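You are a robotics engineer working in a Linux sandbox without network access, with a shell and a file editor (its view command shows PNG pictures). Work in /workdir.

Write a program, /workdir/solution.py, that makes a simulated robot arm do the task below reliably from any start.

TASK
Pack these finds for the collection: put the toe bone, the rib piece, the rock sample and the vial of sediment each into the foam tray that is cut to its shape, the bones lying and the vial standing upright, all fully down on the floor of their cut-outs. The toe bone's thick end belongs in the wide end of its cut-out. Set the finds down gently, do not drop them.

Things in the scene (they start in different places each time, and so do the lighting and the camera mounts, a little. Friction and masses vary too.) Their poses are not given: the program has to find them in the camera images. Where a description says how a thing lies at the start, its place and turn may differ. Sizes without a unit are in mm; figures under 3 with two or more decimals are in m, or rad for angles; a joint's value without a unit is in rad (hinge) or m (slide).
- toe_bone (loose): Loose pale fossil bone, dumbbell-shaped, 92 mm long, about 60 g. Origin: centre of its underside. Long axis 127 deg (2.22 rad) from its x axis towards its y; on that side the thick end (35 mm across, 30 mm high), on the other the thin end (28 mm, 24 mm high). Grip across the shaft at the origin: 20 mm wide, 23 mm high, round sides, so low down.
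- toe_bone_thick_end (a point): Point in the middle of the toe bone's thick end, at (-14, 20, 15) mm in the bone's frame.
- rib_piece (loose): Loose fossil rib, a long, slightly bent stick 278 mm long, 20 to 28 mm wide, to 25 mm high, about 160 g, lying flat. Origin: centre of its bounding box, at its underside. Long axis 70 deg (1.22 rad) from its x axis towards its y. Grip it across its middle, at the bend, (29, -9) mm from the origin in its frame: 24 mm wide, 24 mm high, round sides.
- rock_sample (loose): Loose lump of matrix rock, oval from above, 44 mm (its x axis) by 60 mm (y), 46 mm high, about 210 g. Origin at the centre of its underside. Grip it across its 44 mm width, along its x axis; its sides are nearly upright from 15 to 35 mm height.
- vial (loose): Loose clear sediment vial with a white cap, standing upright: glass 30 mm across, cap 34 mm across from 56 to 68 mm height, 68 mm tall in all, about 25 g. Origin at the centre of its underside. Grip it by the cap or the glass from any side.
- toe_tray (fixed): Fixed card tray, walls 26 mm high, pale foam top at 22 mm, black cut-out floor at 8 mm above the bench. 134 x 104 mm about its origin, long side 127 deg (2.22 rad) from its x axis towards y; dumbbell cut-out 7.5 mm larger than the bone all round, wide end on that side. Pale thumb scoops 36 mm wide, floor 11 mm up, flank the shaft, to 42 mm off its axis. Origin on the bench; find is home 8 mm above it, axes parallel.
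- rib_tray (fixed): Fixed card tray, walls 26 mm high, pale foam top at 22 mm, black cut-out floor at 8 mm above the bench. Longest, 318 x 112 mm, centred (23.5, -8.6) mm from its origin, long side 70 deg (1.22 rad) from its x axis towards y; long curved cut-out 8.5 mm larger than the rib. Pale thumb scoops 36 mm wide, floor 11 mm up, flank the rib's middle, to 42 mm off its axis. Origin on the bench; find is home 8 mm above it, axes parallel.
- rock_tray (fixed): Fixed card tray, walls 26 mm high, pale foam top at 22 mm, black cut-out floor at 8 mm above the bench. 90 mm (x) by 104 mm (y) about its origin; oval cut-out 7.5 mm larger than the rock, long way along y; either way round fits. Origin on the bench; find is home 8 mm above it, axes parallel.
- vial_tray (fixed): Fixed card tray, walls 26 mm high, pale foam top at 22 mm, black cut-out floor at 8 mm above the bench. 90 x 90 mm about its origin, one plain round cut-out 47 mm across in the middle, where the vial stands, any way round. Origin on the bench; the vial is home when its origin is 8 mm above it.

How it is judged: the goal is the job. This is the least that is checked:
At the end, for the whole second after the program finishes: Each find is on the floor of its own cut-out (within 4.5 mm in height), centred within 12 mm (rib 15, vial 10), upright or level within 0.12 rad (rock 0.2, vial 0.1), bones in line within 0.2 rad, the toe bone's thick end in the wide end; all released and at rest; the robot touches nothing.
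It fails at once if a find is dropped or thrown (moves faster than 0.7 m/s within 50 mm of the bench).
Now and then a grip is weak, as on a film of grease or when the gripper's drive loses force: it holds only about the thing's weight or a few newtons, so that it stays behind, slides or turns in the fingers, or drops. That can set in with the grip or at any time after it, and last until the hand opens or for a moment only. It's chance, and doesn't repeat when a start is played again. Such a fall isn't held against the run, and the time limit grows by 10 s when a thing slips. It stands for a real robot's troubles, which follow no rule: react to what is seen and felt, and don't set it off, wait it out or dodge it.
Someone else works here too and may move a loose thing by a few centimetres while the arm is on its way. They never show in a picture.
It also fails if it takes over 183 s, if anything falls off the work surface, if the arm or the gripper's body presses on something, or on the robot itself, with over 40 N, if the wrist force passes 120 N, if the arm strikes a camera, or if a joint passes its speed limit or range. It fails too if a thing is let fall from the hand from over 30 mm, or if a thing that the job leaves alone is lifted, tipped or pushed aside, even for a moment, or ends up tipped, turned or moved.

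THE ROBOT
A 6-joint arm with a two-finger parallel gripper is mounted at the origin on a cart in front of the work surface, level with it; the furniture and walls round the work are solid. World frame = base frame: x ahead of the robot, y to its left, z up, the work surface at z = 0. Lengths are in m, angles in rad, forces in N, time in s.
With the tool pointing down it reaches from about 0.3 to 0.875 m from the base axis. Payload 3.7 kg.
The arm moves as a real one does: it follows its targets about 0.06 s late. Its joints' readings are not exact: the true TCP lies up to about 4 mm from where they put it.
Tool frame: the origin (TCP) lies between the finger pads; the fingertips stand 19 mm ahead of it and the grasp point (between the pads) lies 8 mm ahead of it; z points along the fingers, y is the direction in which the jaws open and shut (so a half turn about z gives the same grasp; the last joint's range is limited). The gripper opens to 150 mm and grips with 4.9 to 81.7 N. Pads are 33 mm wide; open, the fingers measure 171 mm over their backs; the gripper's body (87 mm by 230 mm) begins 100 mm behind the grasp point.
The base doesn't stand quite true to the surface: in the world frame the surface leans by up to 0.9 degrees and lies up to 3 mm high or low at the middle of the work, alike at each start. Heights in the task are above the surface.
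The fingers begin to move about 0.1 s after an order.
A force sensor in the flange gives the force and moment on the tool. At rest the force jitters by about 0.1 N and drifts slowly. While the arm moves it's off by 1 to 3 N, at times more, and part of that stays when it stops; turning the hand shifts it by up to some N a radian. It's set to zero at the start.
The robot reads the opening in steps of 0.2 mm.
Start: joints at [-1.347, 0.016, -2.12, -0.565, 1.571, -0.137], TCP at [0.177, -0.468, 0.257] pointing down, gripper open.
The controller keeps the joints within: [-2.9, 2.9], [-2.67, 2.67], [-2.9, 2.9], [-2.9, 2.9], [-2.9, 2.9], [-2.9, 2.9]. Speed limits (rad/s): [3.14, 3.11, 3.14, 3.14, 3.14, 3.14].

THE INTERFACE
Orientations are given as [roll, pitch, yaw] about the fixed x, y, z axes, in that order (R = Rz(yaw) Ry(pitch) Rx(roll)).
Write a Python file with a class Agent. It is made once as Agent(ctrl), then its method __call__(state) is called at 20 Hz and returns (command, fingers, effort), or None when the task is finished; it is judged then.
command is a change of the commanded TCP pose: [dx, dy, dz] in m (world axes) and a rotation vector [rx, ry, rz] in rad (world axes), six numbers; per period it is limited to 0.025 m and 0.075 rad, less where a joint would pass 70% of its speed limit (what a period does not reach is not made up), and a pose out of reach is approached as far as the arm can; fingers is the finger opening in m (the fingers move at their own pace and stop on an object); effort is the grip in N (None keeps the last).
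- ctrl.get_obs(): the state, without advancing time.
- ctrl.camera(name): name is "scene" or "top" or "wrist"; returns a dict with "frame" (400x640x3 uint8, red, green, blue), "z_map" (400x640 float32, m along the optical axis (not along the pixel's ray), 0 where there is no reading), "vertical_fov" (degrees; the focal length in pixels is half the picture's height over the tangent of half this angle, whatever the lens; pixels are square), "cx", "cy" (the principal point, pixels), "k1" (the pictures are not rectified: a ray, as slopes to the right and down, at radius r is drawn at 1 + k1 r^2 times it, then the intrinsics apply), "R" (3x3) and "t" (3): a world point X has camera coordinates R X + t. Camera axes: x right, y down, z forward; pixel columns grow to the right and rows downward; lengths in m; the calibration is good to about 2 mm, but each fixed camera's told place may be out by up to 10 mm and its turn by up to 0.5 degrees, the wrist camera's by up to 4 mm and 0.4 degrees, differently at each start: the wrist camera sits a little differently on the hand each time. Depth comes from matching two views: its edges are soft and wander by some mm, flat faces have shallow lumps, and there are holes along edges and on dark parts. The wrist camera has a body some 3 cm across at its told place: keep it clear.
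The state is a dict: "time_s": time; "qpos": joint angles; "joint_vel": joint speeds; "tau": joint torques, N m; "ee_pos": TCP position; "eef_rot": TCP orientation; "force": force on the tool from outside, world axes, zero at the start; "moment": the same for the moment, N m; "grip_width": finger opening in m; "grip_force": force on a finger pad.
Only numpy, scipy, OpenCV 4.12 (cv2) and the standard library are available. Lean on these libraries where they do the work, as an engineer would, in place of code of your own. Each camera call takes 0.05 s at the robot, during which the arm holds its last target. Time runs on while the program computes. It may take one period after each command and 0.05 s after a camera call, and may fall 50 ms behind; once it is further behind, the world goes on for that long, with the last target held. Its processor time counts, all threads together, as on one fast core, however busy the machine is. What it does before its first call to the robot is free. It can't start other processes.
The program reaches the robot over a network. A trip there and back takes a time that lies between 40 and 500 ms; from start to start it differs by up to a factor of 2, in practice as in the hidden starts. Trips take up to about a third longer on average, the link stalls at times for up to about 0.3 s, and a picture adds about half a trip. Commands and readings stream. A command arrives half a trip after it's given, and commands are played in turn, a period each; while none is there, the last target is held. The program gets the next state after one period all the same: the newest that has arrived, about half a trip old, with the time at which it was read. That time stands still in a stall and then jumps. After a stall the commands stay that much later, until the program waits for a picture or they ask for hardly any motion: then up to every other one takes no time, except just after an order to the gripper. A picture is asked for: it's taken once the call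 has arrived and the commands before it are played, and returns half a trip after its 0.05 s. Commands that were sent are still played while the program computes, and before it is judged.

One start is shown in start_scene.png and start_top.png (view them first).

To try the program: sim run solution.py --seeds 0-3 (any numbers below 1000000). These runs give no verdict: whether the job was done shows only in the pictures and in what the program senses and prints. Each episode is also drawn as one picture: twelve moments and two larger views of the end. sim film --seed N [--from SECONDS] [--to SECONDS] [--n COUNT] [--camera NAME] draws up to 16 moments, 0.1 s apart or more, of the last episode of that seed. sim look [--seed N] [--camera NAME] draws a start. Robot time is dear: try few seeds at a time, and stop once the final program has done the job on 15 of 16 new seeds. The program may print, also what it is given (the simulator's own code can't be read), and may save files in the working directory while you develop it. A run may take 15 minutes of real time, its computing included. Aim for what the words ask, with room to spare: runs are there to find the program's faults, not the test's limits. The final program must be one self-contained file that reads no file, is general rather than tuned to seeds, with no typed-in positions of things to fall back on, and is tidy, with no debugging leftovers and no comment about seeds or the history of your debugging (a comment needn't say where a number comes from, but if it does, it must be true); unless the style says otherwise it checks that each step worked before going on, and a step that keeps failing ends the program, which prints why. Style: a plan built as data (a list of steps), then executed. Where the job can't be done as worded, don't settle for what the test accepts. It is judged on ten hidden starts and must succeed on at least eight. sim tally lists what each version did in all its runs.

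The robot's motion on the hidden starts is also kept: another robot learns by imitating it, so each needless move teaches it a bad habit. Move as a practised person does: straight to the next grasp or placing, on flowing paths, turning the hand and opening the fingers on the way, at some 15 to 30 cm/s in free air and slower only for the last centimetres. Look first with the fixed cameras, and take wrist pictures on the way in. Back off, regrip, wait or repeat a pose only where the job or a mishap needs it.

View /workdir/start_scene.png

View /workdir/start_top.png

```bash
cd /workdir; ls -la; sim --help; sim run --help; sim film --help; sim look --help; nproc; python3 -V
```

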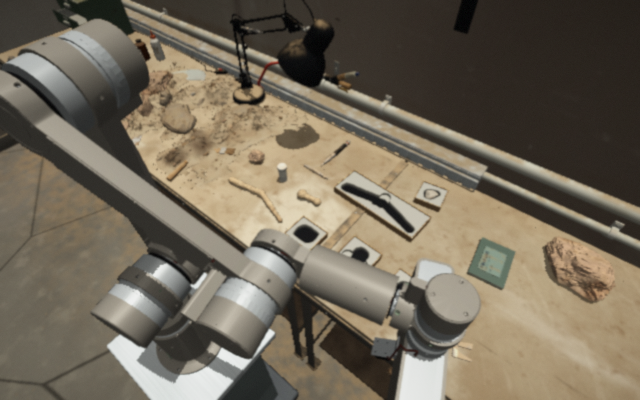

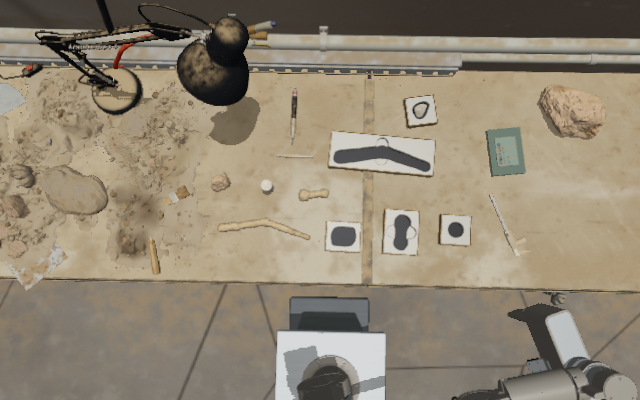

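```text
total 688
drwxr-xr-x  3 agent agent   4096 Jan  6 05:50 .
drwxr-xr-x 23 root  root    4096 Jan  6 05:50 ..
drwxr-xr-x  2 agent agent   4096 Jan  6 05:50 pics
-rw-r--r--  1 agent agent 372883 Jan  1  1970 start_scene.png
-rw-r--r--  1 agent agent 313752 Jan  1  1970 start_top.png
usage: sim [-h] {run,look,film,tally} ...

positional arguments:
  {run,look,film,tally}

options:
  -h, --help            show this help message and exit
usage: sim run [-h] [--seeds SEEDS] [--film] program

positional arguments:
  program

options:
  -h, --help     show this help message and exit
  --seeds SEEDS
  --film
usage: sim film [-h] [--seed SEED] [--from START] [--to STOP] [--n N]
                [--camera CAMERA]

options:
  -h, --help       show this help message and exit
  --seed SEED
  --from START
  --to STOP
  --n N
  --camera CAMERA
usage: sim look [-h] [--seed SEED] [--camera CAMERA]

options:
  -h, --help       show this help message and exit
  --seed SEED
  --camera CAMERA
4
Python 3.13.15
```

```bash
cd /workdir; mkdir -p data; cat > grab.py <<'E'
import numpy as np, pickle, os, time
class Agent:
    def __init__(s, ctrl):
        s.c=ctrl
    def __call__(s, st):
        d={'st':st}
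        for n in ('top','scene','wrist'):
            d[n]=s.c.camera(n); print(n, s.c.get_obs()['time_s'])
        d['top2']=s.c.camera('top')
        k='%.5f'%d['top']['t'][0]
        print(k, os.getcwd())
        print(st)
        for n in ('top','scene','wrist'):
            print({a:b for a,b in d[n].items() if a not in('frame','z_map')}, -d[n]['R'].T@d[n]['t'])
        pickle.dump(d,open('/workdir/data/g_%s.pkl'%k,'wb'))
        return None
E
time sim run grab.py --seeds 0-1; ls data pics
```

```text
seed 0: ran (2.63 s)
  peaks (forces smoothed over 0.04 s; joint_speed as a share of its limit): {'wrist_N': 0.02, 'joint_speed': 0.0}
  printed:
    top 0.2333
    scene 0.5667
    wrist 0.8833
    0.02499 /workdir
    {'time_s': 0.0, 'qpos': array([-1.34681302,  0.01640382, -2.12044012, -0.56427446,  1.57080202,
           -0.13683194]), 'joint_vel': array([ 1.69801164e-03, -8.02767990e-04, -3.59533260e-03, -1.54654887e-03,
           -2.77225943e-03,  5.30459972e-05]), 'tau': array([ 3.76784013e-02, -1.75786218e+01,  1.66484442e+01, -4.75151752e+00,
           -8.43271758e-03,  4.48660942e-03]), 'ee_pos': array([ 0.17641125, -0.46729407,  0.25677384]), 'eef_rot': array([-3.14134514e+00,  1.75580262e-03, -1.20998087e+00]), 'force': array([0., 0., 0.]), 'moment': array([-7.20445265e-05, -1.01368950e-03,  6.13191323e-04]), 'grip_force': 0.0, 'grip_width': 0.149947}
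    {'vertical_fov': 48.393193294282895, 'cx': 324.9836558149846, 'cy': 198.75837705666518, 'k1': 0.023329908029751774, 'R': array([[-1.89566456e-04, -9.99948512e-01,  1.01458492e-02],
           [-9.95724930e-01, -7.48404452e-04, -9.23650596e-02],
           [ 9.23678971e-02, -1.01199843e-02, -9.95673520e-01]]), 't': array([0.02499118, 0.5365804 , 1.31131333])} [0.41316796 0.03866195 1.35494769]
    {'vertical_fov': 59.5727585462099, 'cx': 315.1167765998317, 'cy': 202.74177396007605, 'k1': -0.006631185864458148, 'R': array([[ 0.65153841, -0.75842896, -0.01682892],
           [-0.59618651, -0.49819211, -0.62957626],
           [ 0.46910483,  0.42022629, -0.77675641]]), 't': array([-0.33166665,  0.32607123,  0.91277746])} [-0.01769548 -0.47267256  0.90871086]
    {'vertical_fov': 65.82580220792134, 'cx': 319.0029007005269, 'cy': 198.68262888570655, 'k1': -0.011593409894123167, 'R': array([[-0.93580034, -0.35252723, -0.00150706],
           [-0.34270778,  0.9087154 ,  0.23830171],
           [-0.08263835,  0.22351931, -0.97119   ]]), 't': array([-0.02306808,  0.45371196,  0.56854199])} [ 0.18088688 -0.54750728  0.44400719]
seed 1: ran (2.6 s)
  peaks (forces smoothed over 0.04 s; joint_speed as a share of its limit): {'wrist_N': 0.02, 'joint_speed': 0.0}
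  printed:
    top 0.2333
    scene 0.5
    wrist 0.8833
    0.02189 /workdir
    {'time_s': 0.0, 'qpos': array([-1.34679806,  0.01641753, -2.12046099, -0.56428935,  1.57080625,
           -0.13679237]), 'joint_vel': array([-0.00058484,  0.00080648, -0.00310844, -0.00031002,  0.0035802 ,
            0.00293348]), 'tau': array([ 4.01465412e-02, -1.75935467e+01,  1.66540773e+01, -4.74982727e+00,
            4.14437441e-03,  1.05328773e-02]), 'ee_pos': array([ 0.17641809, -0.46728588,  0.25676004]), 'eef_rot': array([-3.14133834e+00,  1.77473241e-03, -1.21000547e+00]), 'force': array([0., 0., 0.]), 'moment': array([0.01174924, 0.00783237, 0.00442724]), 'grip_force': 0.0, 'grip_width': 0.149947}
    {'vertical_fov': 48.393193294282895, 'cx': 324.9836558149846, 'cy': 198.75837705666518, 'k1': 0.023329908029751774, 'R': array([[-0.01915767, -0.99975172,  0.01137939],
           [-0.99748857,  0.01833561, -0.0684131 ],
           [ 0.06818747, -0.01266145, -0.99759218]]), 't': array([0.0218918 , 0.49863405, 1.31665849])} [0.40802155 0.02941441 1.3473522 ]
    {'vertical_fov': 59.5727585462099, 'cx': 315.1167765998317, 'cy': 202.74177396007605, 'k1': -0.006631185864458148, 'R': array([[ 0.66165635, -0.74979183,  0.0048051 ],
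           [-0.57410257, -0.51072011, -0.63997751],
           [ 0.48230397,  0.42068656, -0.76837862]]), 't': array([-0.34425245,  0.34943606,  0.88777823])} [ 2.09990881e-04 -4.53130018e-01  9.07435199e-01]
    {'vertical_fov': 65.82580220792134, 'cx': 319.0029007005269, 'cy': 198.68262888570655, 'k1': -0.011593409894123167, 'R': array([[-0.93580033, -0.35252726, -0.00150703],
           [-0.3427078 ,  0.90871536,  0.23830181],
           [-0.08263842,  0.22351938, -0.97118998]]), 't': array([-0.02306613,  0.4537119 ,  0.56854275])} [ 0.18088879 -0.54750674  0.4440079 ]
2 run
data:
g_0.02189.pkl
g_0.02499.pkl

pics:

real	0m18.840s
user	0m0.063s
sys	0m0.013s
```

```bash
cd /workdir; sim run grab.py --seeds 2-11 | grep -E "seed|workdir|top 0"; ls data pics; cat > v.py <<'E'
import pickle,glob,cv2,numpy as np,os
fs=sorted(glob.glob('data/g_*'),key=os.path.getmtime)
ims=[cv2.resize(pickle.load(open(f,'rb'))['top']['frame'][60:300,140:540,::-1],None,fx=1.5,fy=1.5,interpolation=cv2.INTER_CUBIC) for f in fs]
cv2.imwrite('pics/tops.png',np.vstack([np.hstack(ims[i:i+3]) for i in range(0,12,3)]))
print(fs)
E
python3 v.py; sim tally
```

View /workdir/pics/tops.png

```text
seed 2: ran (3.21 s)
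    top 0.3083
    0.02920 /workdir
seed 3: ran (2.66 s)
    top 0.25
    0.01484 /workdir
seed 4: ran (2.64 s)
    top 0.25
    0.02316 /workdir
seed 5: ran (3.19 s)
    top 0.4667
    0.02073 /workdir
seed 6: ran (2.8 s)
    top 0.2333
    -0.01238 /workdir
seed 7: ran (2.64 s)
    top 0.2583
    -0.00501 /workdir
seed 8: ran (3.14 s)
    top 0.3417
    0.01457 /workdir
seed 9: ran (2.82 s)
    top 0.3
    0.02540 /workdir
seed 10: ran (2.5 s)
    top 0.2
    0.00861 /workdir
seed 11: ran (2.49 s)
    top 0.225
    0.00848 /workdir
data:
g_-0.00501.pkl
g_-0.01238.pkl
g_0.00848.pkl
g_0.00861.pkl
g_0.01457.pkl
g_0.01484.pkl
g_0.02073.pkl
g_0.02189.pkl
g_0.02316.pkl
g_0.02499.pkl
g_0.02540.pkl
g_0.02920.pkl

pics:
['data/g_0.02189.pkl', 'data/g_0.02499.pkl', 'data/g_0.01484.pkl', 'data/g_0.02920.pkl', 'data/g_0.02316.pkl', 'data/g_0.02073.pkl', 'data/g_-0.01238.pkl', 'data/g_-0.00501.pkl', 'data/g_0.01457.pkl', 'data/g_0.02540.pkl', 'data/g_0.00861.pkl', 'data/g_0.00848.pkl']
version 1, grab.py: 12 runs, on seeds 0-11; peak wrist force 0 N, highest fall 0 mm, largest shift of a thing to be left alone 0 mm
The program as it stands hasn't run.
```

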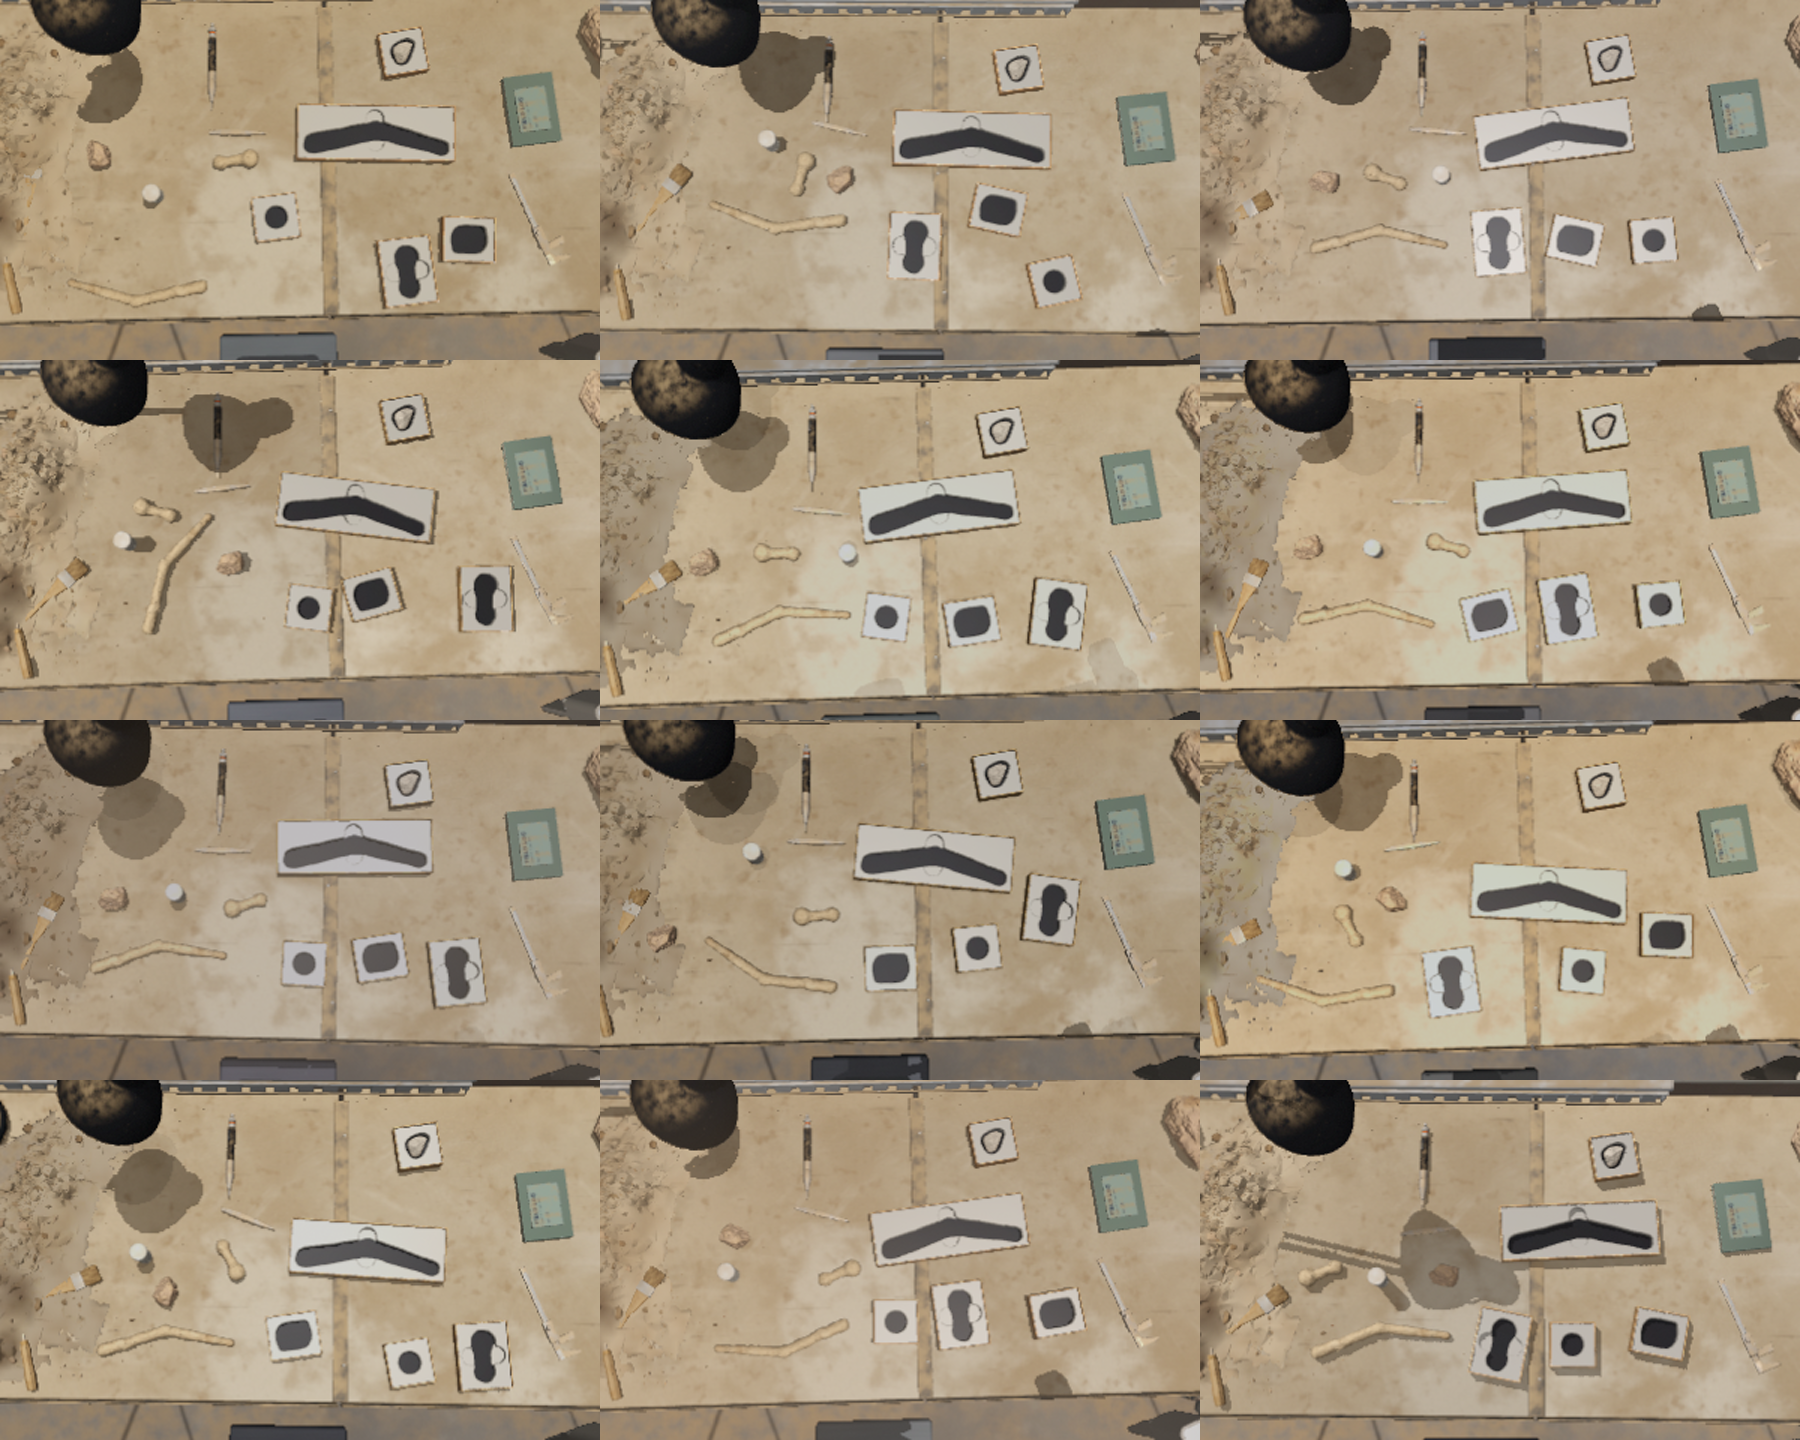

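```bash
cd /workdir; cat > lib.py <<'E'
import pickle,glob,cv2,numpy as np,os
order=['0.02499','0.02189','0.02920','0.01484','0.02316','0.02073','-0.01238','-0.00501','0.01457','0.02540','0.00861','0.00848']
def load(i): return pickle.load(open('/workdir/data/g_%s.pkl'%order[i],'rb'))
def cloud(c):
    h,w=c['z_map'].shape; f=h/2/np.tan(np.radians(c['vertical_fov'])/2)
    u,v=np.meshgrid(np.arange(w),np.arange(h))
    xd=(u-c['cx'])/f; yd=(v-c['cy'])/f; x,y=xd,yd
    for _ in range(4):
        s=1+c['k1']*(x*x+y*y); x,y=xd/s,yd/s
    z=c['z_map']; P=np.stack([x*z,y*z,z],-1)
    return (P-c['t'])@c['R'], z>0
def plane(P,ok):
    m=ok&(P[...,0]>.33)&(P[...,0]<.8)&(abs(P[...,1])<.45)&(abs(P[...,2])<.04)
    Q=P[m]; A=np.c_[Q[:,:2],np.ones(len(Q))]; w=np.ones(len(Q),bool)
    for t in (.01,.006,.004,.003,.003):
        p=np.linalg.lstsq(A[w],Q[w,2],rcond=None)[0]; r=Q[:,2]-A@p; w=abs(r)<t
    return p,r[w].std()
E
cat > v.py <<'E'
from lib import *
ims=[]
for i in range(12):
    d=load(i); P,ok=cloud(d['top']); p,s=plane(P,ok); P2,ok2=cloud(d['top2']); Ps,oks=cloud(d['scene'])
    print(i,p.round(4),round(p@[.55,0,1],4),round(s,4),np.std((P2-P)[ok&ok2&(abs(P[...,2])<.02)][:,2]).round(4),plane(Ps,oks))
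    H=P[...,2]-P[...,:2]@p[:2]-p[2]
    im=cv2.applyColorMap(np.clip((H+.005)/.06*255,0,255).astype(np.uint8),cv2.COLORMAP_TURBO); im[~ok]=0
    if i in(0,2,8):
        ims.append(np.hstack([cv2.resize(a[90:290,160:500],None,fx=2.8,fy=2.8,interpolation=cv2.INTER_NEAREST) for a in (d['top']['frame'][...,::-1],im)]))
cv2.imwrite('pics/a.png',np.vstack(ims))
d=load(0);P,ok=cloud(d['top'])
m=ok&(P[...,2]>.1)&(P[...,0]>.35)&(P[...,1]>0)&(P[...,1]<.5);print(np.percentile(P[m],[0,1,50,99,100],axis=0))
P,ok=cloud(d['scene'])
m=ok&(P[...,2]>.1)&(P[...,0]>.45)&(P[...,0]<.85)&(P[...,1]>0)&(P[...,1]<.5);print(np.percentile(P[m],[0,1,50,99,100],axis=0))
E
python3 v.py
```

View /workdir/pics/a.png

```text
0 [ 0.002  -0.0085 -0.0011] -0.0001 0.0016 0.0044 (array([ 0.00116461, -0.00090426,  0.00811312]), np.float64(0.0015572889566341543))
1 [ 0.0011 -0.0028 -0.0009] -0.0003 0.0016 0.0044 (array([ 0.0061916 , -0.00241237,  0.0006191 ]), np.float64(0.001544760321531117))
2 [ 0.0054 -0.0055 -0.0001] 0.0029 0.0016 0.0045 (array([ 6.02188762e-03, -9.89531872e-05, -4.23925170e-03]), np.float64(0.001555153345436871))
3 [ 0.0005 -0.0146  0.008 ] 0.0083 0.0016 0.0044 (array([ 0.0050779 , -0.0127151 , -0.00848978]), np.float64(0.0015643134330848866))
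4 [-0.0009 -0.0075 -0.0038] -0.0043 0.0016 0.0043 (array([-0.00170739, -0.00909808,  0.00605979]), np.float64(0.0015500484139867447))
5 [ 0.0029 -0.0097 -0.0042] -0.0026 0.0017 0.0045 (array([ 1.09990763e-03, -1.12234492e-02,  3.81858627e-05]), np.float64(0.0015411057688691661))
6 [ 0.0053 -0.0145  0.0073] 0.0102 0.0016 0.0044 (array([ 0.00730648, -0.00719827,  0.00441362]), np.float64(0.001537227000396341))
7 [ 0.0114 -0.009  -0.0035] 0.0028 0.0016 0.0043 (array([-0.00182001, -0.00661092,  0.0015042 ]), np.float64(0.0015613739229120235))
8 [ 0.0024 -0.0085  0.0013] 0.0026 0.0016 0.0044 (array([ 0.01124916, -0.01190065, -0.00319198]), np.float64(0.0015594646868535265))
9 [ 0.0011 -0.0103  0.0017] 0.0023 0.0017 0.0045 (array([ 0.00569228, -0.00153889,  0.00382445]), np.float64(0.0015355315716198627))
10 [-0.0003 -0.0025 -0.0001] -0.0002 0.0017 0.0046 (array([ 0.00556829, -0.00275518,  0.00396223]), np.float64(0.001534168528235687))
11 [-0.004  -0.0094  0.001 ] -0.0013 0.0016 0.0044 (array([-0.00081735, -0.01060668, -0.00342197]), np.float64(0.0015417162939259641))
[[7.40916172e-01 5.86932467e-06 1.00196161e-01]
 [7.49373001e-01 6.91645604e-03 1.36552366e-01]
 [9.59473120e-01 2.53832871e-01 2.89563267e-01]
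 [1.00440505e+00 4.92077013e-01 4.99723002e-01]
 [1.00687444e+00 4.99959122e-01 5.40288736e-01]]
[[0.72928612 0.19336112 0.23566246]
 [0.73440443 0.19660396 0.26948021]
 [0.78884096 0.24199493 0.36486161]
 [0.84790786 0.36067973 0.45600304]
 [0.84997584 0.44690527 0.45901386]]
```

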